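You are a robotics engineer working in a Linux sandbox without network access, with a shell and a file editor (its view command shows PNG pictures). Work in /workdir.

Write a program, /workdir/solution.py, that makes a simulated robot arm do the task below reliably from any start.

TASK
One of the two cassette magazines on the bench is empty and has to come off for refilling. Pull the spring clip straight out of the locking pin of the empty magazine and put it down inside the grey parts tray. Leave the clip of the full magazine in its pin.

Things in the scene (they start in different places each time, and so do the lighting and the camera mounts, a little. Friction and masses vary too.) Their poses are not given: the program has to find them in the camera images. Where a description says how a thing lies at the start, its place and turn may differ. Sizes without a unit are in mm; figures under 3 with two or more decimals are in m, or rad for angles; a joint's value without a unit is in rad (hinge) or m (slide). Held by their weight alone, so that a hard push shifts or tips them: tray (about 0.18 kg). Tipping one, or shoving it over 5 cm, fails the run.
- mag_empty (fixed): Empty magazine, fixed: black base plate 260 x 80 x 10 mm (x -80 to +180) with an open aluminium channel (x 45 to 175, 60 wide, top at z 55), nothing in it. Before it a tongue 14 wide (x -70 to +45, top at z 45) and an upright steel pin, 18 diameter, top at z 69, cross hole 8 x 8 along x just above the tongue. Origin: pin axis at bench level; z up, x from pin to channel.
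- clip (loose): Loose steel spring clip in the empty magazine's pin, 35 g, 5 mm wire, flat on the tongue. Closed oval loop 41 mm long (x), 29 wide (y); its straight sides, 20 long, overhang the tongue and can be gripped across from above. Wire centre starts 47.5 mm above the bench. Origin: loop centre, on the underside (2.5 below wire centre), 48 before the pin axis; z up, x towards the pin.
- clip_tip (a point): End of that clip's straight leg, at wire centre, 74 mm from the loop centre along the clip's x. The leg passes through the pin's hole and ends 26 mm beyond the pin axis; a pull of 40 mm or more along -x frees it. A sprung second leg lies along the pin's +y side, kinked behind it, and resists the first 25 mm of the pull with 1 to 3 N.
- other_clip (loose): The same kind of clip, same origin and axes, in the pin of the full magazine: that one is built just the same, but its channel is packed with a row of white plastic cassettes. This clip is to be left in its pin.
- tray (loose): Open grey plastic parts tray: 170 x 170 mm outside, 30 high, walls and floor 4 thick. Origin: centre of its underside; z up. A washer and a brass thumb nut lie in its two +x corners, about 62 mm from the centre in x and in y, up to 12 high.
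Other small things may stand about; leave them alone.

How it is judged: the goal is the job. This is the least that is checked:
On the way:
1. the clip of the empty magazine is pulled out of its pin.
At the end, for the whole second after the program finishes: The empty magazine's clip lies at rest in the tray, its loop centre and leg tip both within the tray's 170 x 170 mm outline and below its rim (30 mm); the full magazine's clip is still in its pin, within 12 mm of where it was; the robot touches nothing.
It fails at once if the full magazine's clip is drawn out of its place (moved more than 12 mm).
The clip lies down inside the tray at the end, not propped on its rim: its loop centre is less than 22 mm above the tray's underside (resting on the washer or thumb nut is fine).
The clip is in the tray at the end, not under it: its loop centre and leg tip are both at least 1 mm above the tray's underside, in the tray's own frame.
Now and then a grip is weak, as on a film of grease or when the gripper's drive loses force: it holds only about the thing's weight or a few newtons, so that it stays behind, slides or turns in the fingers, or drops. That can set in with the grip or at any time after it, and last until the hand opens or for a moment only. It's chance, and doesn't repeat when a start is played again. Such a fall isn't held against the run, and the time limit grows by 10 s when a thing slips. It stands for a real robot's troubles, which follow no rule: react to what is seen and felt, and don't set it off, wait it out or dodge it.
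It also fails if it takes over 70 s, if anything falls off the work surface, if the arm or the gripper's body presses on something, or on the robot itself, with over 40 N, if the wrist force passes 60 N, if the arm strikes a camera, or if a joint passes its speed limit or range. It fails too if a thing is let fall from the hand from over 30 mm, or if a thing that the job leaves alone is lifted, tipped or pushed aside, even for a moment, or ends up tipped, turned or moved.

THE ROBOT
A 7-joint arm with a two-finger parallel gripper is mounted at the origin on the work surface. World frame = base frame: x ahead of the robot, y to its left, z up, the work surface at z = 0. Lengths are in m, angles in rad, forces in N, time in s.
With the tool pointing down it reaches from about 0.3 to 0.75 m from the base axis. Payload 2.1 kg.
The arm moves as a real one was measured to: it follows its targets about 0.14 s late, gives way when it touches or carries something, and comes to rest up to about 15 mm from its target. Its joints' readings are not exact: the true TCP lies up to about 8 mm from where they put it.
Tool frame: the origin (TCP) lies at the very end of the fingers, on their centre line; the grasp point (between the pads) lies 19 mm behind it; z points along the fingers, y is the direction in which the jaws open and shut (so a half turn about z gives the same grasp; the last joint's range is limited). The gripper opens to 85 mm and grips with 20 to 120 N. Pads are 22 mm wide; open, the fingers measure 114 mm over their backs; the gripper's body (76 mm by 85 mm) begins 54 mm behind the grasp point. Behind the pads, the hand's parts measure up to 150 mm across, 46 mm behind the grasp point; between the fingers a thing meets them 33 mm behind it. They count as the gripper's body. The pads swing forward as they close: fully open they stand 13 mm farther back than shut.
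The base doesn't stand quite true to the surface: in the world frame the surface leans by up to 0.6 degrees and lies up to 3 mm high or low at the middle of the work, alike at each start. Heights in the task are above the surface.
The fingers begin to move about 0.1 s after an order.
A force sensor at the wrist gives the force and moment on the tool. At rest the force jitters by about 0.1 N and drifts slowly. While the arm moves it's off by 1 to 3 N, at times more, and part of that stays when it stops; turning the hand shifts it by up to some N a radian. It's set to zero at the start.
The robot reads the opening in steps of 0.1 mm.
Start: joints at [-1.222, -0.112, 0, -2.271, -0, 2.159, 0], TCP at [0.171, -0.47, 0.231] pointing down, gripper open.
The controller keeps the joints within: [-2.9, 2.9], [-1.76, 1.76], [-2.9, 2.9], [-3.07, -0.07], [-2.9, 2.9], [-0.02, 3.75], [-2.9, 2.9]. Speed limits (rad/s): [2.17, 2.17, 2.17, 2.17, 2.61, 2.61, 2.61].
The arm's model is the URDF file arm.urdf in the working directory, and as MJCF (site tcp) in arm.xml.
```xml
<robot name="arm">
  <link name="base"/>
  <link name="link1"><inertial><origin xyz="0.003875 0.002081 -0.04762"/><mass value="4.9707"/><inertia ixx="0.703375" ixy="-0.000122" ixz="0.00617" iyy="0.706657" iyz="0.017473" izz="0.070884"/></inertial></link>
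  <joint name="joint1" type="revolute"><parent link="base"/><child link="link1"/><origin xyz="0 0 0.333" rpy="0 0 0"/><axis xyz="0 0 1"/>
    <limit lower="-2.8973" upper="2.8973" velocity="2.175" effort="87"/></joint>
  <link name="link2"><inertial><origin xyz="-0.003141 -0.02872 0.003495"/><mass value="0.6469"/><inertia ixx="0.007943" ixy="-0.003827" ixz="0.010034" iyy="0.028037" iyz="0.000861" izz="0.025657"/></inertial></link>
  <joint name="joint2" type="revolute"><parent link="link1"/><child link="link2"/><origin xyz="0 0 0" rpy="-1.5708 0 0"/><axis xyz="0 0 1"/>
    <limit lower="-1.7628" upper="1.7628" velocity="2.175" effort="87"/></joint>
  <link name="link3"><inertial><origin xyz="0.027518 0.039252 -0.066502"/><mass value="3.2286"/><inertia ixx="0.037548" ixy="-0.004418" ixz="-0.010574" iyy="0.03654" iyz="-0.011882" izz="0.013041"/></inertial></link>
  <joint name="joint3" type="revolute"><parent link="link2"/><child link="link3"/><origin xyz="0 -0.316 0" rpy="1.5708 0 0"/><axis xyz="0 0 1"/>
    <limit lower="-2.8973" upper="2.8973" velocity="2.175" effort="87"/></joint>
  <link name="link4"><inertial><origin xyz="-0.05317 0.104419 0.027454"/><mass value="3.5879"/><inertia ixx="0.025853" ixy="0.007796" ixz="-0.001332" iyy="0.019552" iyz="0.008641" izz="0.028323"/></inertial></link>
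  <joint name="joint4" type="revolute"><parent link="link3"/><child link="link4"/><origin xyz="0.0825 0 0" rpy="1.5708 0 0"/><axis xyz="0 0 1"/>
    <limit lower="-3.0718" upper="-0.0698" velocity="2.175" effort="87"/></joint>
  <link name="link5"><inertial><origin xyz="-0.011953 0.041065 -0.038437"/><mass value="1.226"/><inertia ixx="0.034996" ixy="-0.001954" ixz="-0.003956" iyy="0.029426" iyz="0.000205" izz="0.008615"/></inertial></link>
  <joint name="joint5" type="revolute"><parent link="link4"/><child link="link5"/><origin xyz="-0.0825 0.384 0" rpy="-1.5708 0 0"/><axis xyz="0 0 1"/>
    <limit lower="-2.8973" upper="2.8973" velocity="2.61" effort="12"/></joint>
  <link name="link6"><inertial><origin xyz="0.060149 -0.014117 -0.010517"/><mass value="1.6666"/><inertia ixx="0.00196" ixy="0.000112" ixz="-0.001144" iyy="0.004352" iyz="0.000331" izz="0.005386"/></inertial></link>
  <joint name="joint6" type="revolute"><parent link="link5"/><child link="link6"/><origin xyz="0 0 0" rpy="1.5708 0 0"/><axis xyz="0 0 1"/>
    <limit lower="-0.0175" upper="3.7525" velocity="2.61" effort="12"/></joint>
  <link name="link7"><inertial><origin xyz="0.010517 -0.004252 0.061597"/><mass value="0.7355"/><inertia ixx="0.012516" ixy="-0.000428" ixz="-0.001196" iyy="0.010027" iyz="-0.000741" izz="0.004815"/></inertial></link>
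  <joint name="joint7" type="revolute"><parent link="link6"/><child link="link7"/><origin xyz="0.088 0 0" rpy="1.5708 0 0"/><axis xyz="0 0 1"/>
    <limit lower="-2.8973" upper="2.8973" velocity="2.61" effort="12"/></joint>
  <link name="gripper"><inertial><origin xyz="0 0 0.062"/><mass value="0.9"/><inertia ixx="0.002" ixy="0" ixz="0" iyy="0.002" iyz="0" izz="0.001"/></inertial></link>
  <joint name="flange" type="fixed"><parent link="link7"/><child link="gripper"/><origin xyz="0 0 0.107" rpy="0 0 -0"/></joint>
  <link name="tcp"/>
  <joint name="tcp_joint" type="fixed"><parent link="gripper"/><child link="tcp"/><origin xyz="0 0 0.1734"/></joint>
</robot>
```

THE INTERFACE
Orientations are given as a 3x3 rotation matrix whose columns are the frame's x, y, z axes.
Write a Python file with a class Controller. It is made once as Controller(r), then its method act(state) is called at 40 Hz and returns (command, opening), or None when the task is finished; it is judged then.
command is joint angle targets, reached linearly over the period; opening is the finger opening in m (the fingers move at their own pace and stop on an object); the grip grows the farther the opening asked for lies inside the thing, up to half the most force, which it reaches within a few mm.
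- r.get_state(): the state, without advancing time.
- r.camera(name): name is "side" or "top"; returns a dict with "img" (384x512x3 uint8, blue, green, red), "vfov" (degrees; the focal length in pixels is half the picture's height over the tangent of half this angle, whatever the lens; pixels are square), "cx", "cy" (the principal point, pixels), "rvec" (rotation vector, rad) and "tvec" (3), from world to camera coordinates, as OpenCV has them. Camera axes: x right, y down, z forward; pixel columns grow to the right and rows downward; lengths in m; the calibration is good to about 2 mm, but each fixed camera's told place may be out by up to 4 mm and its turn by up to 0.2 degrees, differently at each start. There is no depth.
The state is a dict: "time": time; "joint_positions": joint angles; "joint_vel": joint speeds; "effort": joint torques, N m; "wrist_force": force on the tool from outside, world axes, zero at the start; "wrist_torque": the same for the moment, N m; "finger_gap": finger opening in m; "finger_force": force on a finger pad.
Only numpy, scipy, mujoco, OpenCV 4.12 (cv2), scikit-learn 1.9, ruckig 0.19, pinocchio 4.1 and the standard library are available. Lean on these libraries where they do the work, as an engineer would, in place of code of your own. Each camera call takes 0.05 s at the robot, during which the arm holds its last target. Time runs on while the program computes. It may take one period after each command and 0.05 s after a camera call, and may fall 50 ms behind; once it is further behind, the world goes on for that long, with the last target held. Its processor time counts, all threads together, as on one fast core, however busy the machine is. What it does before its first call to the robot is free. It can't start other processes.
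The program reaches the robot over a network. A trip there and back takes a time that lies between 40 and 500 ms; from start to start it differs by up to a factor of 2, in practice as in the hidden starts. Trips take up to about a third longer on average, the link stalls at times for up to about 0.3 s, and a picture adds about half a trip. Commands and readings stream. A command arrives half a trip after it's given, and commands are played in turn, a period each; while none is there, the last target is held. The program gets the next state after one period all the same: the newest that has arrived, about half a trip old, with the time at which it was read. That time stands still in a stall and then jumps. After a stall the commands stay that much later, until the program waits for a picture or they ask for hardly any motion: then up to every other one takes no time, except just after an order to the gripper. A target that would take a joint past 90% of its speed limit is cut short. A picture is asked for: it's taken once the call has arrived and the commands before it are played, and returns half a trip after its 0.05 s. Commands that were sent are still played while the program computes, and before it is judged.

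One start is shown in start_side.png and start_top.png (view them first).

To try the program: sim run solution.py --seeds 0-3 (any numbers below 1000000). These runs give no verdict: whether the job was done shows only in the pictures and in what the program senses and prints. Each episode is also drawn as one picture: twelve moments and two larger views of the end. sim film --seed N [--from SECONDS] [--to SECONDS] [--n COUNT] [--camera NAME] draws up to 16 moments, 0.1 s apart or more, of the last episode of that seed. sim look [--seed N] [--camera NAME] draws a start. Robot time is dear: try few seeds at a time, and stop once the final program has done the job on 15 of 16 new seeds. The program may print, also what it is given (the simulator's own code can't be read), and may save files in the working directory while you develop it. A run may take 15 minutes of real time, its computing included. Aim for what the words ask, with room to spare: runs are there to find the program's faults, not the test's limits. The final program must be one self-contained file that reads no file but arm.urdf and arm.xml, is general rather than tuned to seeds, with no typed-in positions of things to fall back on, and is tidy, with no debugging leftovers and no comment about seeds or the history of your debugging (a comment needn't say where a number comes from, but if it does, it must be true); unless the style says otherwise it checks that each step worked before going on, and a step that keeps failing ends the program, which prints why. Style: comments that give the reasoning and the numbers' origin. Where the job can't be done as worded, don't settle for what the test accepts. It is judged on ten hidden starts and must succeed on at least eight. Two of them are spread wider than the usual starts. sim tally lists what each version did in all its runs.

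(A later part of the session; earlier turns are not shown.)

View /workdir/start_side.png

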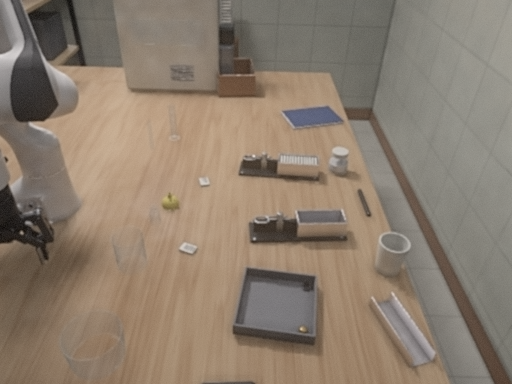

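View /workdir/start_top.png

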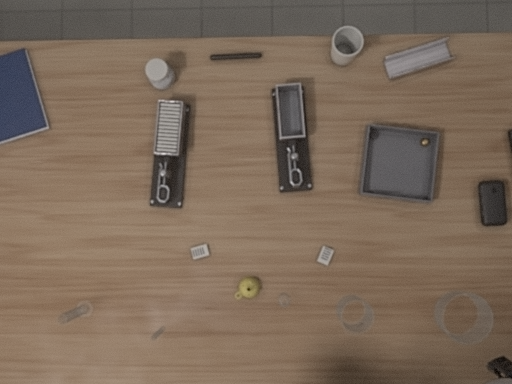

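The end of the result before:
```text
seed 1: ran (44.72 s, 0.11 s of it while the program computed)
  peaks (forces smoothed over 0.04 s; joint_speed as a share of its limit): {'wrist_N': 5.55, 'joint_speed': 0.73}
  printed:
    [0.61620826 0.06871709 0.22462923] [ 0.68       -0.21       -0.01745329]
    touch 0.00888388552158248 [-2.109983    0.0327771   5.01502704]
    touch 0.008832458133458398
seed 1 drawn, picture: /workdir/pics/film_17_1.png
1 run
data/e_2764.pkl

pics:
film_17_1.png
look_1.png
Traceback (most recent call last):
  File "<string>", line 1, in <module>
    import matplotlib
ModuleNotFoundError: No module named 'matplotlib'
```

View /workdir/pics/film_17_1.png

```bash
cd /workdir; cat > dev/show.py <<'E'
import pickle,sys,numpy as np,cv2
np.set_printoptions(precision=1,suppress=True,linewidth=200,floatmode='fixed')
log,pics=pickle.load(open(sys.argv[1],'rb'))
for l in log[::8]:
    print(f"{l['time']:.2f} {l['tag']:8s}",l['ref'][:3]*1000,'err',(l['x']-l['ref'][:3])*1000,'dq',(l['cmd']-l['joint_positions'])*1000,'F',l['wrist_force'],f"g{l['finger_gap']*1000:.1f}/{l['open']*1000:.0f} {l['finger_force']:.0f}")
E
python dev/show.py data/e_2764.pkl | tr -s ' '
```

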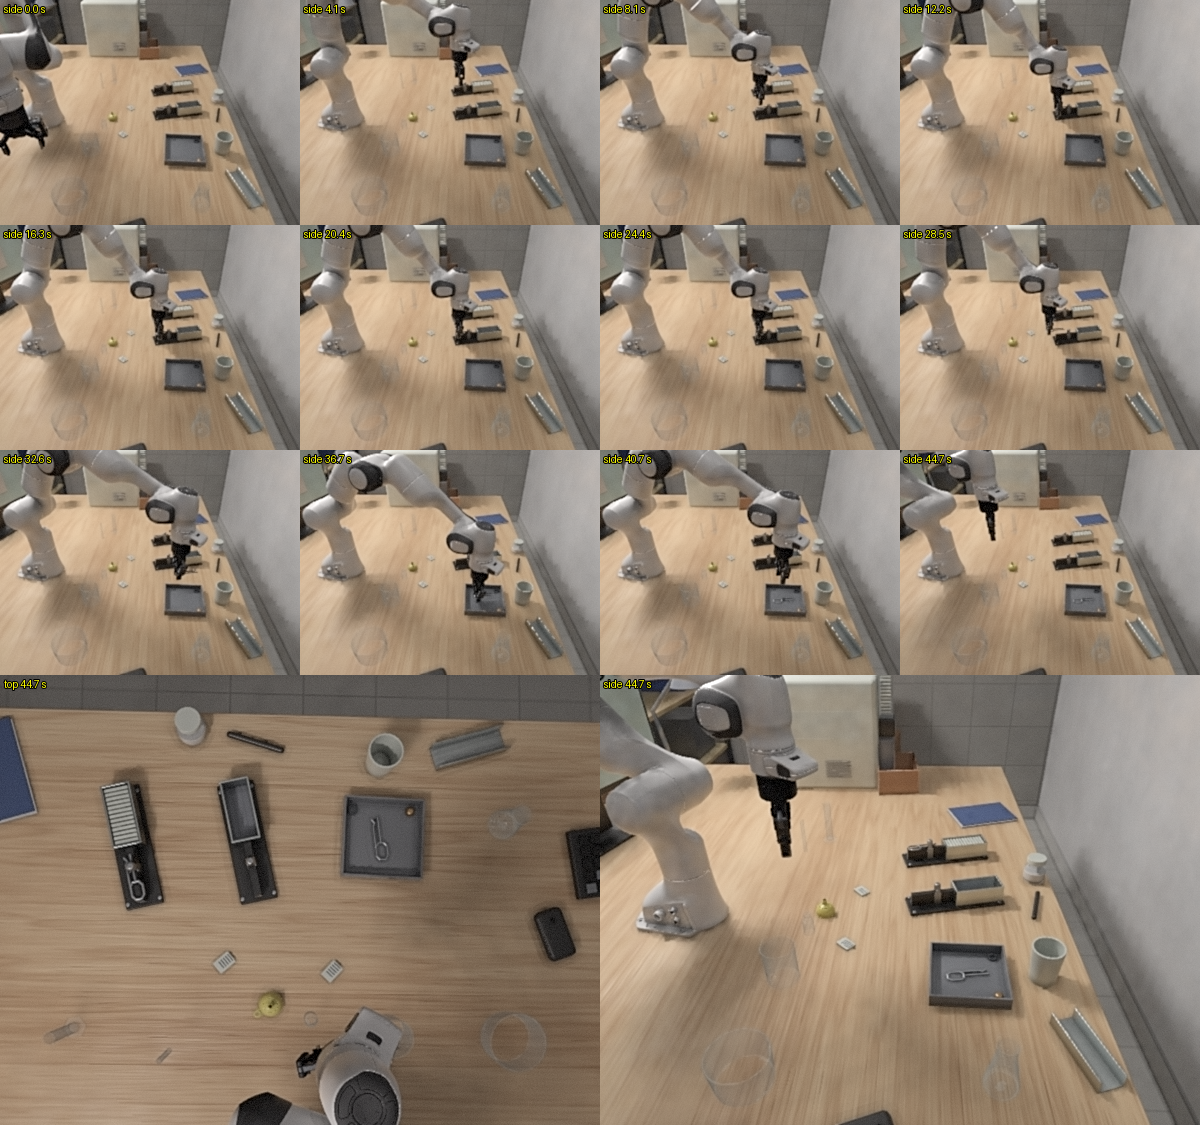

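```text
0.00 transit [ 170.9 -469.9 231.5] err [-0.0 -0.0 0.0] dq [ 0.0 0.2 0.0 0.3 -0.0 -0.4 0.1] F [0.0 0.0 0.0] g85.4/85 0
0.78 transit [ 173.4 -466.5 231.3] err [-2.5 -3.3 0.2] dq [ 7.1 -6.2 -0.0 -7.5 -0.0 1.0 -2.0] F [-0.0 -0.0 -0.2] g85.4/85 0
0.97 transit [ 185.8 -450.1 230.3] err [-14.8 -19.7 1.2] dq [ 42.6 -36.7 -0.2 -43.9 0.0 7.0 -11.4] F [-0.1 -0.3 -0.1] g85.0/85 0
1.18 transit [ 212.1 -415.2 228.2] err [-35.1 -49.7 0.7] dq [ 109.7 -95.6 -1.4 -107.0 0.0 16.8 -26.1] F [-1.7 -0.8 -0.8] g85.0/85 0
1.38 transit [ 252.6 -361.7 225.0] err [-54.6 -82.4 -1.7] dq [ 194.0 -151.9 -3.8 -158.9 0.0 26.4 -28.6] F [ 0.2 -0.0 0.5] g85.0/85 0
1.57 transit [ 304.3 -293.1 221.0] err [ -70.0 -108.5 -0.1] dq [ 283.7 -150.0 -8.1 -155.5 -0.0 31.6 -13.8] F [-0.7 0.7 -1.6] g85.0/85 0
1.77 transit [ 362.7 -215.8 216.3] err [ -79.6 -122.9 2.8] dq [350.2 -75.6 -13.6 -86.9 0.0 36.7 4.8] F [-1.2 0.4 -0.2] g85.0/85 0
1.98 transit [ 421.8 -137.5 211.7] err [ -84.0 -124.7 4.5] dq [359.5 41.4 -16.6 23.3 0.0 37.6 11.8] F [0.4 1.5 0.6] g85.0/85 0
2.17 transit [475.7 -66.1 207.4] err [ -84.2 -113.6 7.2] dq [307.1 155.8 -16.9 139.9 0.0 20.9 -15.3] F [ 3.9 3.8 -0.3] g85.0/85 0
2.38 transit [519.3 -8.3 204.0] err [-81.5 -91.6 9.3] dq [223.6 225.1 -16.9 226.2 -0.0 -10.9 -53.2] F [0.6 2.8 1.5] g85.0/85 0
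2.58 transit [549.3 31.4 201.6] err [-65.3 -65.4 9.2] dq [143.4 205.9 -16.9 224.3 -0.0 -30.9 -81.7] F [ 1.2 4.2 -0.5] g85.0/85 0
2.77 transit [564.9 52.1 200.4] err [-40.5 -37.0 4.3] dq [ 80.0 135.1 -16.9 163.7 -0.0 -42.8 -69.2] F [0.5 2.8 1.7] g85.0/85 0
2.98 transit [569.3 57.9 200.0] err [-18.3 -12.3 -1.5] dq [ 35.9 60.2 -16.9 86.4 -0.0 -37.8 -43.3] F [-0.2 3.0 -0.5] g85.0/85 0
3.17 transit [569.4 58.0 200.0] err [-5.9 0.2 -3.8] dq [ 15.2 17.3 -16.3 35.5 -0.0 -26.4 -24.9] F [ 1.1 2.6 -0.3] g85.0/85 0
3.38 transit [569.4 58.0 200.0] err [-2.9 0.8 -3.4] dq [ 12.7 8.5 -14.3 22.5 0.0 -21.1 -17.1] F [ 0.3 2.4 -0.1] g85.0/85 0
3.58 transit [569.4 58.0 200.0] err [-2.6 -0.1 -3.0] dq [ 12.7 8.5 -12.7 21.4 -0.0 -20.2 -14.7] F [ 0.6 2.3 -0.1] g85.0/85 0
3.77 transit [569.4 58.0 200.0] err [-2.6 -0.1 -3.0] dq [ 12.6 8.5 -12.7 21.4 0.0 -20.0 -14.5] F [0.5 2.4 0.1] g85.0/85 0
3.98 down [569.4 58.0 198.9] err [-2.6 -0.1 -1.9] dq [ 12.7 9.8 -12.7 20.2 -0.0 -17.5 -14.5] F [ 0.5 2.5 -0.0] g85.0/60 0
4.17 down [569.4 58.0 186.1] err [-2.6 -0.1 10.9] dq [ 12.7 26.0 -12.7 6.2 -0.0 12.7 -14.6] F [ 0.5 2.5 -0.1] g79.4/60 0
4.38 down [569.4 58.0 157.8] err [-3.2 -0.1 36.8] dq [ 12.7 61.1 -12.7 -20.2 -0.0 78.4 -14.6] F [0.7 2.4 1.2] g60.0/60 0
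4.58 down [569.4 58.0 124.1] err [-1.2 0.1 54.9] dq [ 12.7 86.2 -12.7 -38.7 -0.0 125.4 -14.5] F [1.5 2.2 1.8] g60.0/60 0
4.78 down [569.4 58.0 99.1] err [ 0.0 0.4 46.5] dq [ 12.6 77.4 -12.7 -27.7 -0.0 107.0 -14.5] F [0.8 1.8 0.3] g60.0/60 0
4.97 down [569.4 58.0 90.2] err [-0.5 0.5 20.8] dq [ 12.7 35.5 -12.7 -13.0 -0.0 54.7 -14.4] F [0.2 1.8 0.2] g60.0/60 0
5.17 down [569.4 58.0 90.0] err [-0.4 0.6 1.1] dq [ 12.7 -2.1 -12.7 -9.5 0.0 16.9 -14.3] F [ 0.5 2.0 -0.4] g60.0/60 0
5.38 down [569.4 58.0 90.0] err [-0.2 0.6 -2.4] dq [ 12.7 -9.2 -12.7 -9.5 -0.0 10.0 -14.3] F [ 0.5 2.4 -0.3] g60.0/60 0
5.58 down [569.4 58.0 90.0] err [ 0.0 0.7 -2.3] dq [ 12.6 -9.2 -12.7 -9.5 -0.1 9.3 -14.3] F [0.5 2.4 0.1] g60.0/60 0
5.78 down [569.4 58.0 90.0] err [ 0.0 0.7 -2.3] dq [ 12.6 -9.2 -12.7 -9.5 0.0 9.3 -14.3] F [0.3 2.6 0.2] g60.0/60 0
5.97 int [569.4 58.0 90.0] err [ 0.0 0.7 -2.3] dq [ 14.5 -10.6 -14.6 -10.9 -0.0 10.7 -16.4] F [0.4 2.5 0.1] g60.0/60 0
6.17 int [569.4 58.0 90.0] err [ 0.2 0.6 -2.2] dq [ 17.6 -12.8 -17.6 -13.2 -0.0 12.5 -18.9] F [0.3 2.5 0.1] g60.0/60 0
6.38 int [569.4 58.0 90.0] err [ 0.7 0.4 -2.1] dq [ 18.7 -15.0 -18.5 -15.5 -0.0 12.6 -18.8] F [0.2 2.7 0.1] g60.0/60 0
6.58 int [569.4 58.0 90.0] err [ 1.1 0.4 -2.0] dq [ 17.9 -17.2 -17.8 -17.8 -0.0 12.4 -17.8] F [0.2 2.6 0.3] g60.0/60 0
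6.78 int [569.4 58.0 90.0] err [ 1.5 0.4 -1.9] dq [ 16.8 -19.4 -16.7 -20.0 -0.1 12.2 -16.8] F [0.4 2.5 0.1] g60.0/60 0
6.97 int [569.4 58.0 90.0] err [ 1.8 0.3 -1.7] dq [ 15.8 -21.6 -15.7 -22.4 -0.1 12.1 -15.9] F [0.3 2.5 0.1] g60.0/60 0
7.17 int [569.4 58.0 90.0] err [ 2.0 0.3 -1.7] dq [ 15.1 -23.8 -15.0 -24.7 -0.1 12.1 -15.3] F [ 0.5 2.6 -0.0] g60.0/60 0
7.38 int [569.4 58.0 90.0] err [ 2.1 0.3 -1.7] dq [ 14.6 -26.0 -14.6 -26.9 -0.1 12.2 -14.8] F [0.4 2.6 0.0] g60.0/60 0
7.58 int [569.4 58.0 90.0] err [ 2.2 0.3 -1.6] dq [ 14.4 -28.2 -14.3 -29.2 -0.1 12.5 -14.5] F [0.5 2.4 0.0] g60.0/60 0
7.78 int [569.4 58.0 90.0] err [ 2.2 0.3 -1.6] dq [ 14.1 -30.4 -14.1 -31.5 -0.1 12.7 -14.4] F [0.6 2.5 0.0] g60.0/60 0
7.97 int [569.4 58.0 90.0] err [ 2.2 0.3 -1.6] dq [ 14.0 -32.6 -14.0 -33.7 -0.1 13.0 -14.3] F [ 0.6 2.5 -0.0] g60.0/60 0
8.18 int [569.4 58.0 90.0] err [ 2.1 0.2 -1.8] dq [ 14.0 -34.9 -13.9 -35.5 -0.1 12.8 -14.2] F [0.4 2.6 0.2] g60.0/60 0
8.38 int [569.4 58.0 90.0] err [ 2.0 0.2 -2.0] dq [ 14.0 -36.8 -13.8 -36.7 -0.1 12.3 -14.1] F [0.3 2.5 0.2] g60.0/60 0
9.12 probe [569.4 58.0 90.0] err [ 1.5 0.2 -1.8] dq [ 13.9 -35.3 -13.8 -34.8 -0.1 11.7 -14.1] F [0.5 2.4 0.1] g60.0/60 0
9.32 probe [569.4 58.0 86.8] err [1.5 0.1 1.3] dq [ 13.9 -29.4 -13.8 -35.7 -0.1 18.6 -14.1] F [0.4 2.5 0.0] g60.0/60 0
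9.52 probe [569.4 58.0 74.3] err [ 1.4 0.1 13.6] dq [ 13.9 -5.2 -13.8 -37.4 -0.1 43.8 -14.1] F [0.5 2.5 0.3] g60.0/60 0
9.72 probe [569.4 58.0 55.0] err [-0.3 -0.0 29.9] dq [ 13.9 33.6 -13.8 -28.5 -0.1 70.7 -14.1] F [0.9 2.3 0.5] g60.0/60 0
9.92 probe [569.4 58.0 36.7] err [-3.5 -0.4 38.2] dq [ 13.9 62.1 -13.8 -9.1 -0.1 76.0 -14.0] F [0.1 2.6 0.4] g60.0/60 0
10.12 probe [569.4 58.0 26.6] err [-4.7 -0.5 29.1] dq [ 13.8 47.7 -13.7 -1.0 -0.1 53.6 -14.0] F [0.8 1.9 0.7] g60.0/60 0
10.32 probe [569.4 58.0 25.0] err [-5.6 -0.7 12.6] dq [ 13.8 14.0 -13.5 -0.7 -0.1 21.9 -13.8] F [ 1.3 1.7 -0.3] g60.0/60 0
10.52 probe [569.4 58.0 25.0] err [-6.4 -0.9 5.3] dq [ 13.8 -1.0 -13.4 -0.7 -0.2 8.6 -13.7] F [ 0.7 2.1 -0.2] g60.0/60 0
10.72 probe [569.4 58.0 25.0] err [-6.2 -0.8 5.3] dq [ 13.7 -1.3 -13.4 -0.7 -0.1 7.6 -13.6] F [0.5 2.5 0.2] g60.0/60 0
10.92 probe [569.4 58.0 25.0] err [-6.2 -0.8 5.3] dq [ 13.7 -1.3 -13.4 -0.7 -0.1 7.5 -13.6] F [0.6 2.5 0.0] g60.0/60 0
11.12 probe [569.4 58.0 24.7] err [-6.2 -0.8 5.6] dq [ 13.7 -0.6 -13.4 -0.6 -0.1 8.1 -13.7] F [0.6 2.4 0.2] g60.0/60 0
11.32 probe [569.4 58.0 22.3] err [-6.2 -0.8 8.0] dq [ 13.7 4.6 -13.4 -0.0 -0.1 12.8 -13.6] F [0.7 2.5 0.3] g60.0/60 0
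11.52 probe [569.4 58.0 19.9] err [-6.0 -0.8 10.4] dq [ 13.7 9.9 -13.3 0.5 -0.1 17.0 -13.6] F [0.7 2.4 0.2] g60.0/60 0
11.72 probe [569.4 58.0 17.5] err [-5.9 -0.7 12.0] dq [ 13.7 13.4 -13.4 1.2 -0.1 19.1 -13.7] F [0.7 2.0 0.2] g60.0/60 0
11.92 probe [569.4 58.0 15.1] err [-6.0 -0.8 11.9] dq [ 13.7 13.6 -13.4 1.8 -0.1 18.7 -13.6] F [0.4 2.6 0.3] g60.0/60 0
12.12 probe [569.4 58.0 12.7] err [-6.2 -0.8 11.7] dq [ 13.7 13.3 -13.4 2.6 -0.1 17.9 -13.6] F [ 0.7 2.5 -0.1] g60.0/60 0
12.32 probe [569.4 58.0 10.3] err [-6.3 -0.8 11.7] dq [ 13.7 13.8 -13.4 3.4 -0.1 17.5 -13.6] F [0.6 2.3 0.1] g60.0/60 0
12.52 probe [569.4 58.0 7.9] err [-6.5 -0.9 11.8] dq [ 13.7 14.4 -13.3 4.2 -0.2 17.3 -13.6] F [0.3 2.6 0.8] g60.0/60 0
12.72 probe [569.4 58.0 5.5] err [-6.7 -0.9 11.9] dq [ 13.7 14.9 -13.3 5.0 -0.1 17.0 -13.6] F [0.3 2.2 0.6] g60.0/60 0
12.92 probe [569.4 58.0 3.1] err [-6.8 -0.9 11.9] dq [ 13.7 15.4 -13.3 5.9 -0.1 16.5 -13.5] F [0.7 2.5 0.6] g60.0/60 0
13.12 probe [569.4 58.0 0.7] err [-7.0 -0.9 12.0] dq [ 13.7 16.0 -13.3 6.9 -0.1 16.1 -13.5] F [0.7 2.8 0.3] g60.0/60 0
13.32 probe [569.4 58.0 -1.7] err [-7.2 -1.0 12.0] dq [ 13.6 16.5 -13.2 7.9 -0.1 15.7 -13.5] F [0.8 2.8 0.2] g60.0/60 0
13.52 probe [569.4 58.0 -3.5] err [-7.3 -1.0 12.4] dq [ 13.7 17.5 -13.2 8.7 -0.1 15.7 -12.8] F [-1.8 2.4 4.9] g60.0/60 2
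13.72 probe [569.4 58.0 -3.5] err [-7.3 -1.0 12.3] dq [ 13.6 17.5 -13.2 8.7 -0.2 15.7 -12.6] F [-2.0 2.0 5.1] g60.0/60 3
13.92 probe [569.4 58.0 -3.5] err [-7.3 -1.0 12.4] dq [ 13.6 17.5 -13.2 8.6 -0.1 15.7 -12.5] F [-1.6 2.4 5.3] g60.0/60 3
14.12 probe [569.4 58.0 -3.5] err [-7.3 -0.9 12.3] dq [ 13.6 17.5 -13.3 8.7 -0.1 15.7 -12.6] F [-1.6 2.1 5.0] g60.0/60 2
14.86 up [569.4 58.0 -3.4] err [-7.3 -1.0 12.3] dq [ 13.7 17.3 -13.2 8.6 -0.1 15.5 -12.6] F [-1.5 2.2 5.0] g60.0/60 2
15.06 up [569.4 58.0 2.9] err [-7.3 -1.0 6.0] dq [ 13.7 2.9 -13.2 6.0 -0.1 3.8 -12.5] F [-1.4 2.2 4.9] g60.0/60 2
15.26 up [569.4 58.0 18.3] err [-7.3 -0.9 -9.5] dq [ 13.6 -31.8 -13.3 1.0 -0.2 -25.8 -12.6] F [-1.7 2.2 4.9] g60.0/60 2
15.46 up [569.4 58.0 30.2] err [ -5.9 -0.8 -20.2] dq [ 13.6 -57.1 -13.3 -3.9 -0.1 -49.1 -12.3] F [ 0.2 2.4 -0.4] g60.0/60 0
15.66 up [569.4 58.0 31.9] err [ -2.2 -0.6 -12.4] dq [ 13.7 -44.9 -13.1 -9.3 -0.1 -37.3 -12.3] F [ 0.2 3.0 -0.4] g60.0/60 0
15.86 up [569.4 58.0 31.9] err [-0.7 -0.4 -1.8] dq [ 13.6 -23.4 -13.1 -9.3 -0.1 -18.6 -12.2] F [0.2 2.4 0.3] g60.0/60 0
16.06 up [569.4 58.0 31.9] err [-0.6 -0.3 -0.2] dq [ 13.6 -20.1 -13.1 -9.3 -0.1 -15.7 -12.3] F [ 0.5 2.2 -0.3] g60.0/60 0
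16.26 up [569.4 58.0 31.9] err [-0.6 -0.3 -0.2] dq [ 13.4 -18.7 -13.0 -6.0 -0.1 -20.2 -11.9] F [0.4 2.3 0.0] g60.0/60 0
16.46 up [569.4 58.0 31.9] err [-1.0 -0.4 -0.4] dq [ 13.4 -17.0 -12.8 -1.5 -0.1 -25.4 -11.5] F [ 0.4 2.3 -0.2] g60.0/60 0
16.66 up [569.4 58.0 31.9] err [-2.0 -0.5 -0.7] dq [ 13.2 -15.1 -12.6 3.1 -0.1 -27.6 -11.1] F [ 0.4 2.4 -0.1] g60.0/60 0
16.86 up [569.4 58.0 31.9] err [-2.9 -0.5 -1.0] dq [ 13.1 -13.3 -12.4 7.5 -0.1 -28.9 -10.6] F [ 0.5 2.4 -0.2] g60.0/60 0
17.06 up [569.4 58.0 31.9] err [-3.0 -0.6 -0.5] dq [ 13.1 -11.5 -12.2 9.5 -0.2 -28.0 -10.2] F [0.3 2.3 0.1] g60.0/60 0
17.26 up [569.4 58.0 31.9] err [-2.4 -0.5 0.3] dq [ 13.0 -9.7 -12.0 9.6 -0.2 -25.8 -9.7] F [ 0.3 2.2 -0.2] g60.0/60 0
17.46 up [569.4 58.0 31.9] err [-2.0 -0.4 0.9] dq [ 12.9 -8.0 -11.9 9.7 -0.2 -23.8 -9.3] F [0.6 2.4 0.1] g60.0/60 0
17.66 close [569.4 58.0 31.9] err [-1.6 -0.4 1.4] dq [ 12.8 -6.6 -11.8 9.5 -0.2 -22.1 -9.0] F [ 0.4 2.4 -0.2] g60.0/59 0
17.86 close [569.4 58.0 31.9] err [-1.4 -0.4 1.7] dq [ 12.7 -6.6 -11.7 8.3 -0.2 -20.5 -9.0] F [ 0.7 2.6 -0.0] g60.0/52 0
18.06 close [569.4 58.0 31.9] err [-1.3 -0.4 1.8] dq [ 12.8 -6.5 -11.7 8.0 -0.2 -20.1 -8.9] F [ 0.7 2.6 -0.0] g54.7/44 0
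18.26 close [569.4 58.0 31.9] err [-1.4 -0.4 1.8] dq [ 12.7 -6.6 -11.7 8.0 -0.2 -20.1 -9.0] F [ 0.7 2.5 -0.1] g47.3/37 0
18.46 close [569.4 58.0 31.9] err [-1.3 -0.4 1.8] dq [ 12.7 -6.6 -11.7 8.0 -0.1 -20.0 -9.0] F [0.4 2.3 0.2] g40.0/30 0
18.66 close [569.4 58.0 31.9] err [-1.4 -0.4 1.8] dq [ 12.7 -6.6 -11.7 8.0 -0.1 -20.0 -9.0] F [ 0.5 2.5 -0.0] g32.6/22 0
18.86 close [569.4 58.0 31.9] err [-1.0 -0.3 2.1] dq [ 12.7 -6.6 -11.7 7.0 -0.2 -19.3 -9.0] F [0.3 2.4 0.8] g26.3/15 56
19.06 close [569.4 58.0 31.9] err [-0.9 -0.3 2.2] dq [ 12.7 -6.6 -11.7 6.6 -0.2 -18.9 -9.0] F [ 0.6 2.5 -0.2] g26.2/15 59
19.26 close [569.4 58.0 31.9] err [-0.9 -0.3 2.2] dq [ 12.7 -6.6 -11.7 6.7 -0.1 -18.9 -9.0] F [ 0.5 2.2 -0.2] g26.2/15 59
19.46 close [569.4 58.0 31.9] err [-0.9 -0.3 2.2] dq [ 12.7 -6.6 -11.7 6.7 -0.2 -19.0 -8.9] F [ 0.7 2.4 -0.1] g26.2/15 59
19.66 close [569.4 58.0 31.9] err [-0.9 -0.3 2.2] dq [ 12.7 -6.6 -11.7 6.7 -0.2 -18.9 -8.9] F [ 0.5 2.3 -0.0] g26.2/15 59
19.86 close [569.4 58.0 31.9] err [-0.9 -0.3 2.2] dq [ 12.7 -6.6 -11.7 6.6 -0.2 -18.9 -9.0] F [0.6 2.4 0.0] g26.2/15 59
20.60 wiggle [569.3 58.3 31.9] err [-0.9 -0.6 2.2] dq [ 13.2 -6.7 -11.7 6.5 -0.2 -18.9 -8.5] F [ 0.4 2.6 -0.1] g26.2/15 59
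20.80 wiggle [569.1 59.6 31.9] err [-0.6 -1.8 2.2] dq [ 15.4 -7.0 -11.7 5.9 -0.2 -18.6 -6.2] F [ 0.6 2.2 -0.2] g26.2/15 59
21.00 wiggle [568.7 61.4 31.9] err [-0.2 -3.2 2.2] dq [ 17.8 -7.5 -11.7 5.1 -0.2 -18.1 -3.1] F [0.5 2.4 0.0] g26.2/15 59
21.20 wiggle [568.4 62.6 31.9] err [-0.0 -4.0 2.2] dq [ 18.8 -7.8 -11.3 4.5 -0.2 -17.8 -0.8] F [0.7 1.4 0.0] g26.2/15 59
21.40 wiggle [568.3 62.9 31.9] err [ 0.0 -4.3 2.1] dq [ 18.1 -7.9 -10.2 4.4 -0.1 -17.8 -0.3] F [ 0.7 0.9 -0.1] g26.2/15 59
21.60 wiggle [568.3 62.9 31.9] err [ 0.0 -4.2 2.2] dq [ 17.1 -7.9 -9.4 4.4 -0.2 -17.8 -0.3] F [ 0.5 0.6 -0.0] g26.2/15 59
21.80 wiggle [568.3 62.9 31.9] err [ 0.1 -4.2 2.2] dq [ 16.9 -7.9 -9.2 4.4 -0.2 -17.8 -0.3] F [0.6 0.7 0.2] g26.2/15 59
22.00 wiggle [568.4 62.3 31.9] err [-0.1 -3.7 2.2] dq [ 16.0 -7.7 -9.3 4.6 -0.2 -17.9 -1.3] F [0.7 0.7 0.2] g26.2/15 59
22.20 wiggle [569.0 59.8 31.9] err [-0.6 -1.2 2.2] dq [ 11.4 -7.0 -9.2 5.8 -0.2 -18.4 -5.8] F [0.6 0.8 0.3] g26.2/15 59
22.40 wiggle [569.8 56.2 31.9] err [-1.5 2.3 2.2] dq [ 5.1 -6.1 -9.1 7.5 -0.2 -19.1 -12.1] F [0.5 1.8 0.0] g26.2/15 59
22.60 wiggle [570.4 53.7 31.9] err [-2.0 4.5 2.2] dq [ 0.6 -5.4 -8.6 8.8 -0.2 -19.6 -16.7] F [0.5 2.7 0.3] g26.2/15 59
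22.80 wiggle [570.5 53.2 31.9] err [-1.9 3.4 2.2] dq [ -0.4 -5.3 -6.0 9.0 -0.2 -19.8 -17.6] F [0.4 2.7 0.3] g26.2/15 59
23.00 wiggle [570.5 53.2 31.9] err [-1.8 2.6 2.2] dq [ -0.4 -5.2 -4.8 8.9 -0.2 -19.8 -16.4] F [0.5 3.0 0.1] g26.2/15 59
23.20 wiggle [570.5 53.2 31.9] err [-1.8 2.6 2.2] dq [ -0.4 -5.2 -4.8 8.9 -0.2 -19.7 -16.2] F [0.5 3.1 0.2] g26.2/15 59
23.40 wiggle [570.5 53.4 31.9] err [-1.7 2.4 2.2] dq [ 0.1 -5.3 -4.8 8.8 -0.2 -19.7 -15.7] F [0.7 3.0 0.0] g26.2/15 59
23.60 wiggle [570.2 54.7 31.9] err [-1.5 1.1 2.2] dq [ 2.4 -5.6 -4.8 8.1 -0.2 -19.4 -13.4] F [0.6 3.0 0.1] g26.2/15 59
23.80 wiggle [569.8 56.5 31.9] err [-1.1 -0.7 2.2] dq [ 5.6 -6.2 -4.8 7.3 -0.2 -19.0 -10.3] F [0.5 3.1 0.2] g26.2/15 59
24.00 wiggle [569.5 57.7 31.9] err [-0.8 -1.9 2.2] dq [ 7.8 -6.5 -4.8 6.7 -0.2 -18.8 -8.0] F [0.5 3.3 0.2] g26.2/15 59
24.20 wiggle [569.4 58.0 31.9] err [-0.7 -1.9 2.2] dq [ 7.6 -6.6 -4.8 6.5 -0.2 -18.7 -7.5] F [0.5 2.7 0.4] g26.2/15 59
24.40 wiggle [569.4 58.0 31.9] err [-0.8 -1.6 2.2] dq [ 7.1 -6.6 -4.8 6.5 -0.2 -18.7 -7.5] F [0.7 2.5 0.1] g26.2/15 59
24.60 wiggle [569.4 58.0 31.9] err [-0.8 -1.5 2.2] dq [ 7.1 -6.6 -4.8 6.5 -0.2 -18.7 -7.5] F [0.5 2.5 0.0] g26.2/15 59
24.80 pull [568.9 57.9 31.9] err [-0.3 -1.4 2.2] dq [ 7.0 -7.7 -4.8 4.6 -0.2 -17.9 -7.6] F [ 0.6 2.6 -0.0] g26.2/15 59
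25.00 pull [566.0 57.3 31.9] err [ 2.6 -0.8 2.2] dq [ 6.4 -14.2 -4.8 -6.6 -0.2 -13.2 -8.3] F [0.6 2.4 0.1] g26.2/15 59
25.20 pull [559.9 55.8 31.9] err [8.8 0.6 2.2] dq [ 5.0 -27.8 -4.7 -30.1 -0.2 -3.3 -9.7] F [0.6 2.5 0.0] g26.2/15 59
25.40 pull [550.8 53.8 31.9] err [17.5 2.6 2.0] dq [ 2.9 -47.7 -4.8 -63.8 -0.2 11.0 -11.7] F [0.9 2.6 1.4] g26.2/15 59
25.60 pull [540.2 51.3 31.9] err [26.1 4.9 2.0] dq [ 0.3 -67.2 -4.8 -97.5 -0.2 27.4 -14.3] F [1.6 2.6 2.4] g26.2/15 59
25.80 pull [529.5 48.9 31.9] err [28.4 6.5 1.7] dq [ -2.4 -74.0 -4.8 -108.6 -0.2 34.9 -17.0] F [1.3 3.8 1.7] g26.2/15 59
26.00 pull [520.5 46.8 31.9] err [26.4 7.2 1.5] dq [ -4.7 -70.0 -4.4 -101.2 -0.2 32.8 -19.1] F [1.0 2.9 2.3] g26.2/15 59
26.20 pull [514.3 45.4 31.9] err [21.5 5.8 1.4] dq [ -6.3 -59.7 -1.6 -83.6 -0.2 26.9 -20.0] F [1.5 2.8 1.7] g26.2/15 59
26.40 pull [511.4 44.8 31.9] err [15.5 4.7 1.3] dq [ -7.1 -47.3 -0.1 -62.6 -0.2 19.4 -19.4] F [0.9 2.3 1.3] g26.2/15 59
26.60 pull [510.9 44.7 31.9] err [10.3 3.8 1.2] dq [ -7.3 -36.9 0.7 -44.6 -0.2 12.5 -18.7] F [0.9 2.7 1.3] g26.2/15 59
26.80 pull [510.9 44.7 31.9] err [7.9 3.5 1.1] dq [ -7.3 -32.0 0.9 -36.4 -0.2 9.7 -18.4] F [0.8 2.2 1.6] g26.2/15 59
27.00 pull [510.9 44.7 31.9] err [7.6 3.4 1.1] dq [ -7.2 -31.3 0.9 -35.4 -0.1 9.2 -18.4] F [1.3 2.3 1.6] g26.2/15 59
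27.20 pull [510.9 44.7 31.9] err [7.5 3.4 1.1] dq [ -7.2 -31.4 1.0 -35.3 -0.2 9.2 -18.4] F [1.1 2.5 1.6] g26.2/15 59
27.94 lift [510.9 44.7 36.1] err [ 7.5 3.4 -3.1] dq [ -7.2 -41.6 1.0 -36.0 -0.2 -0.3 -18.4] F [1.2 2.6 1.5] g26.2/15 59
28.14 lift [510.9 44.7 56.7] err [ 7.6 3.5 -23.3] dq [ -7.3 -90.0 0.9 -36.8 -0.2 -48.4 -18.4] F [1.0 2.5 0.8] g26.2/15 59
28.34 lift [510.9 44.7 90.9] err [ 7.6 3.5 -52.3] dq [ -7.3 -153.4 1.0 -28.9 -0.2 -120.8 -18.3] F [ 1.2 2.3 -1.4] g26.2/15 59
28.54 lift [510.9 44.7 125.2] err [ 6.6 3.5 -62.5] dq [ -7.2 -166.9 1.1 -13.4 -0.2 -146.2 -18.3] F [ 1.8 1.0 -0.2] g26.2/15 59
28.74 lift [510.9 44.7 145.8] err [ 4.4 3.6 -44.3] dq [ -7.3 -115.9 1.1 0.5 -0.1 -110.8 -18.3] F [0.1 2.5 0.7] g26.2/15 59
28.94 lift [510.9 44.7 150.0] err [ 1.4 3.5 -15.0] dq [ -7.3 -48.1 1.1 1.4 -0.2 -48.9 -18.2] F [-0.0 2.4 1.6] g26.2/15 59
29.14 lift [510.9 44.7 150.0] err [-0.2 3.4 -0.7] dq [ -7.3 -16.1 1.0 0.3 -0.2 -19.5 -18.2] F [0.6 2.4 0.2] g26.2/15 59
29.34 lift [510.9 44.7 150.0] err [-0.6 3.4 -0.1] dq [ -7.2 -14.6 1.1 0.3 -0.2 -17.0 -18.2] F [ 0.5 2.4 -0.5] g26.2/15 59
30.08 carry [511.1 44.4 150.0] err [-0.9 3.7 -0.2] dq [ -7.9 -14.2 1.1 0.7 -0.1 -16.8 -18.8] F [ 0.5 2.5 -0.4] g26.2/15 59
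30.28 carry [514.7 37.7 150.0] err [-4.5 10.3 -0.2] dq [-21.3 -6.1 1.1 11.3 -0.1 -19.3 -32.2] F [ 0.6 2.4 -0.4] g26.2/15 59
30.48 carry [525.6 17.7 150.0] err [-15.3 29.0 -0.2] dq [-60.6 20.1 3.4 45.6 -0.2 -27.4 -68.0] F [ 0.8 3.0 -0.4] g26.2/15 59
30.68 carry [544.3 -16.7 150.0] err [-30.9 52.6 1.9] dq [-106.8 69.2 6.8 106.4 -0.2 -42.3 -109.1] F [ 0.4 3.6 -0.1] g26.2/15 59
30.88 carry [568.6 -61.5 150.0] err [-44.2 70.3 6.6] dq [-133.3 126.5 9.1 174.9 -0.1 -59.0 -133.1] F [-0.4 3.3 0.5] g26.2/15 59
31.08 carry [ 595.0 -110.1 150.0] err [-50.8 78.6 8.6] dq [-136.1 165.2 11.0 232.2 -0.2 -79.9 -134.7] F [ 1.6 2.7 -0.6] g26.2/15 59
31.28 carry [ 619.4 -154.9 150.0] err [-50.4 75.9 9.0] dq [-119.4 179.4 12.1 263.6 -0.2 -96.6 -118.0] F [1.3 3.2 0.4] g26.2/15 59
31.48 carry [ 638.0 -189.2 150.0] err [-43.7 62.6 8.8] dq [-91.0 166.5 12.3 255.0 -0.2 -99.2 -90.4] F [ 0.6 3.6 -0.0] g26.2/15 59
31.68 carry [ 648.9 -209.3 150.0] err [-32.2 42.0 8.1] dq [-59.5 126.2 12.4 200.9 -0.2 -83.0 -60.1] F [ 0.7 1.1 -1.0] g26.2/15 59
31.88 carry [ 652.5 -215.9 150.0] err [-19.0 20.5 6.7] dq [-32.3 70.2 12.3 118.4 -0.2 -54.3 -33.8] F [ 0.9 1.4 -0.1] g26.2/15 59
32.08 carry [ 652.7 -216.2 149.2] err [-9.2 7.1 6.1] dq [-17.5 28.0 12.3 52.8 -0.2 -29.7 -19.4] F [ 0.7 2.0 -1.2] g26.2/15 59
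32.28 carry [ 652.7 -216.2 136.2] err [-5.4 4.7 18.6] dq [-15.7 28.9 12.4 20.7 -0.2 3.7 -17.3] F [ 0.5 2.2 -0.3] g26.2/15 59
32.48 carry [ 652.7 -216.2 113.8] err [-5.8 4.7 38.3] dq [-15.7 53.2 12.4 5.6 -0.1 46.9 -17.3] F [0.1 2.7 0.1] g26.2/15 59
32.68 carry [ 652.7 -216.2 100.8] err [-5.3 4.5 36.1] dq [-15.7 46.6 12.4 -0.4 -0.2 52.3 -17.3] F [0.3 2.2 0.1] g26.2/15 59
32.88 carry [ 652.7 -216.2 100.0] err [-3.4 3.8 14.0] dq [-15.7 9.8 12.4 -0.7 -0.2 18.6 -17.3] F [0.8 3.1 0.1] g26.2/15 59
33.08 carry [ 652.7 -216.2 100.0] err [-3.3 3.7 3.7] dq [-15.7 -7.0 12.4 -0.7 -0.2 4.8 -17.3] F [ 0.4 2.2 -0.7] g26.2/15 59
33.28 carry [ 652.7 -216.2 100.0] err [-3.0 3.6 3.7] dq [-15.7 -7.1 12.3 -0.7 -0.2 3.6 -17.3] F [ 0.7 2.3 -0.1] g26.2/15 59
33.48 carry [ 652.7 -216.2 100.0] err [-2.9 3.5 3.8] dq [-22.6 -5.4 18.3 -1.2 -0.2 8.8 -18.8] F [ 0.4 2.3 -0.2] g26.2/15 59
33.68 carry [ 652.7 -216.2 100.0] err [-2.4 3.4 3.9] dq [-29.6 -3.7 24.3 -1.6 -0.2 12.2 -20.3] F [0.5 2.5 0.1] g26.2/15 59
33.88 carry [ 652.7 -216.2 100.0] err [-1.8 2.3 4.2] dq [-34.9 -1.9 30.0 -2.0 -0.2 13.4 -20.9] F [ 0.2 2.2 -0.2] g26.2/15 59
34.08 carry [ 652.7 -216.2 100.0] err [-1.3 1.0 4.4] dq [-34.9 -0.3 31.3 -2.4 -0.2 14.1 -20.1] F [ 0.3 2.4 -0.5] g26.2/15 59
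34.28 carry [ 652.7 -216.2 100.0] err [-0.9 0.3 4.6] dq [-32.4 1.4 29.6 -2.8 -0.2 14.9 -19.3] F [ 0.3 2.3 -0.3] g26.2/15 59
35.02 carry [ 652.7 -216.2 95.7] err [-0.3 0.1 7.6] dq [-24.6 5.2 21.8 -4.4 -0.2 18.4 -18.1] F [ 0.5 2.3 -0.1] g26.2/15 59
35.23 carry [ 652.7 -216.2 76.2] err [-0.1 0.1 26.7] dq [-24.7 33.7 21.8 -10.0 -0.2 51.9 -18.1] F [0.1 2.2 0.2] g26.2/15 59
35.42 carry [ 652.7 -216.2 48.8] err [ 0.8 -0.2 45.6] dq [-24.6 64.8 21.8 -10.4 -0.2 81.1 -18.1] F [1.6 3.4 1.2] g26.2/15 59
35.62 carry [ 652.7 -216.2 29.3] err [ 0.7 -0.2 40.7] dq [-24.6 61.8 21.7 -1.1 -0.2 68.6 -18.1] F [0.6 1.7 0.3] g26.2/15 59
35.83 carry [ 652.7 -216.2 25.0] err [-0.1 0.0 16.0] dq [-24.7 22.4 21.7 1.1 -0.2 29.5 -18.1] F [ 1.0 2.9 -0.9] g26.2/15 59
36.02 carry [ 652.7 -216.2 25.0] err [-1.2 0.3 0.3] dq [-24.6 -3.5 21.7 1.1 -0.3 6.0 -18.1] F [ 0.1 2.3 -1.4] g26.2/15 59
36.23 carry [ 652.7 -216.2 25.0] err [-1.1 0.3 -0.7] dq [-24.6 -5.2 21.7 1.1 -0.2 3.4 -18.1] F [ 0.5 2.4 -0.2] g26.2/15 59
36.42 carry [ 652.7 -216.2 25.0] err [-1.0 0.3 -0.6] dq [-24.6 -5.2 21.7 1.1 -0.2 3.0 -18.1] F [ 0.6 2.4 -0.1] g26.2/15 59
36.62 place [ 652.7 -216.2 22.6] err [-0.9 0.3 1.8] dq [-24.7 -0.9 21.7 1.7 -0.3 6.7 -18.1] F [ 0.4 2.5 -0.2] g26.2/15 59
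36.83 place [ 652.7 -216.2 20.2] err [-0.9 0.3 4.2] dq [-24.7 3.5 21.7 2.3 -0.2 10.3 -18.1] F [ 0.4 2.4 -0.2] g26.2/15 59
37.02 place [ 652.7 -216.2 17.8] err [-0.8 0.3 6.6] dq [-24.7 7.8 21.7 3.0 -0.2 13.8 -18.1] F [0.6 2.4 0.2] g26.2/15 59
37.23 place [ 652.7 -216.2 15.4] err [-0.8 0.3 7.8] dq [-24.7 10.3 21.7 3.7 -0.2 15.3 -18.2] F [0.5 2.4 0.1] g26.2/15 59
37.42 place [ 652.7 -216.2 13.0] err [-1.0 0.3 7.6] dq [-24.6 10.2 21.7 4.5 -0.2 14.6 -18.1] F [0.7 3.0 0.1] g26.2/15 59
37.62 place [ 652.7 -216.2 10.6] err [-1.2 0.4 7.3] dq [-24.6 10.2 21.7 5.3 -0.2 13.9 -18.1] F [0.8 2.6 0.1] g26.2/15 59
37.83 place [ 652.7 -216.2 8.2] err [-1.3 0.4 7.3] dq [-24.6 10.8 21.7 6.2 -0.2 13.7 -18.1] F [0.5 2.4 0.2] g26.2/15 59
38.02 place [ 652.7 -216.2 5.8] err [-1.5 0.5 7.4] dq [-24.6 11.4 21.7 7.1 -0.2 13.4 -18.2] F [ 0.3 2.2 -0.0] g26.2/15 59
38.23 place [ 652.7 -216.2 3.4] err [-1.7 0.6 7.4] dq [-24.6 11.9 21.6 8.1 -0.2 13.0 -18.1] F [ 1.0 2.5 -0.3] g26.2/15 59
38.42 place [ 652.7 -216.2 1.6] err [-1.7 0.6 7.2] dq [-24.7 12.0 21.7 8.8 -0.2 12.1 -18.1] F [0.2 2.7 2.6] g26.2/15 60
38.62 place [ 652.7 -216.2 1.6] err [-1.7 0.5 7.2] dq [-24.6 12.0 21.6 8.8 -0.3 12.0 -18.1] F [-0.4 2.6 2.6] g26.2/15 60
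38.83 place [ 652.7 -216.2 1.6] err [-1.7 0.5 7.2] dq [-24.6 11.9 21.7 8.8 -0.2 11.9 -18.1] F [-0.2 2.8 2.7] g26.2/15 61
39.02 place [ 652.7 -216.2 1.6] err [-1.7 0.6 7.2] dq [-24.6 12.0 21.6 8.9 -0.2 11.9 -18.1] F [-0.3 2.6 2.8] g26.2/50 61
39.23 place [ 652.7 -216.2 1.6] err [-1.6 0.6 6.7] dq [-24.7 11.1 21.6 8.8 -0.2 10.8 -18.1] F [0.7 2.6 0.7] g35.8/50 0
39.42 place [ 652.7 -216.2 1.6] err [-1.8 0.7 4.3] dq [-24.7 7.1 21.5 8.8 -0.2 6.9 -18.1] F [0.3 2.6 0.8] g50.0/50 1
39.62 place [ 652.7 -216.2 1.6] err [-1.8 0.6 4.3] dq [-24.6 7.0 21.6 8.9 -0.3 6.6 -18.1] F [-0.1 2.6 2.0] g50.0/50 1
39.83 away [ 652.7 -216.2 4.8] err [-1.8 0.6 1.1] dq [-24.6 1.0 21.5 7.5 -0.2 1.9 -18.1] F [-0.1 2.6 2.1] g50.0/50 1
40.02 away [ 652.7 -216.2 31.8] err [ -1.8 0.6 -25.9] dq [-24.6 -48.4 21.6 -0.4 -0.2 -39.6 -18.1] F [-0.3 2.5 2.1] g50.0/50 1
40.23 away [ 652.7 -216.2 85.4] err [ 0.9 -0.3 -75.7] dq [ -24.6 -133.1 21.5 -1.8 -0.2 -129.1 -18.1] F [ 0.8 3.5 -1.6] g50.0/50 0
40.42 away [ 652.7 -216.2 145.4] err [ 5.1 -1.7 -103.7] dq [ -24.5 -167.0 21.6 19.3 -0.2 -187.0 -18.2] F [ 1.8 2.0 -1.1] g50.0/50 0
40.62 away [ 652.7 -216.2 187.2] err [ 6.9 -2.3 -81.2] dq [ -24.3 -116.1 21.6 40.9 -0.2 -158.9 -18.1] F [ 0.9 1.6 -1.3] g50.0/50 0
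40.83 away [ 652.7 -216.2 199.9] err [ 4.7 -1.5 -31.7] dq [-24.2 -41.2 21.5 29.5 -0.2 -76.2 -18.0] F [1.4 3.0 2.3] g50.0/50 0
41.02 away [ 649.6 -215.2 200.4] err [ 5.8 -1.8 -1.5] dq [-24.2 -13.8 21.6 -6.2 -0.2 -15.8 -17.6] F [0.6 3.2 1.6] g50.0/50 0
41.23 away [ 620.8 -205.7 204.3] err [ 34.0 -11.1 -3.0] dq [ -24.2 -111.7 21.6 -153.0 -0.2 35.0 -17.5] F [ 0.6 2.1 -0.1] g50.0/50 0
41.42 away [ 556.5 -184.4 213.1] err [ 92.9 -30.9 -14.2] dq [ -24.0 -311.6 21.6 -410.3 -0.2 101.0 -17.6] F [1.6 2.0 1.0] g50.0/50 0
41.62 away [ 468.7 -155.3 225.0] err [149.2 -49.7 -24.9] dq [ -23.8 -492.0 21.5 -577.8 -0.2 97.3 -17.4] F [ 2.2 1.0 -2.2] g50.0/50 0
41.83 away [ 381.0 -126.2 236.9] err [168.9 -55.8 -21.8] dq [ -23.8 -574.0 20.8 -571.8 -0.2 20.7 -17.1] F [ 2.3 1.4 -0.5] g50.0/50 0
42.02 away [ 316.7 -104.9 245.7] err [141.6 -45.6 -10.5] dq [ -23.8 -528.1 18.8 -429.5 -0.2 -68.8 -17.2] F [0.7 2.7 0.7] g50.0/50 0
42.23 away [287.9 -95.4 249.6] err [ 81.5 -25.1 -1.5] dq [ -23.8 -346.2 16.8 -236.9 -0.2 -76.6 -17.2] F [-1.1 2.1 1.9] g50.0/50 0
42.42 away [284.8 -94.3 250.0] err [26.3 -6.7 2.8] dq [ -23.9 -127.1 15.4 -84.3 -0.2 -19.7 -17.2] F [-1.5 3.2 0.2] g50.0/50 0
42.62 away [284.8 -94.3 250.0] err [6.0 0.0 2.2] dq [-23.8 -25.0 14.7 -17.2 -0.2 -2.3 -17.2] F [-0.1 2.3 0.4] g50.0/50 0
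```

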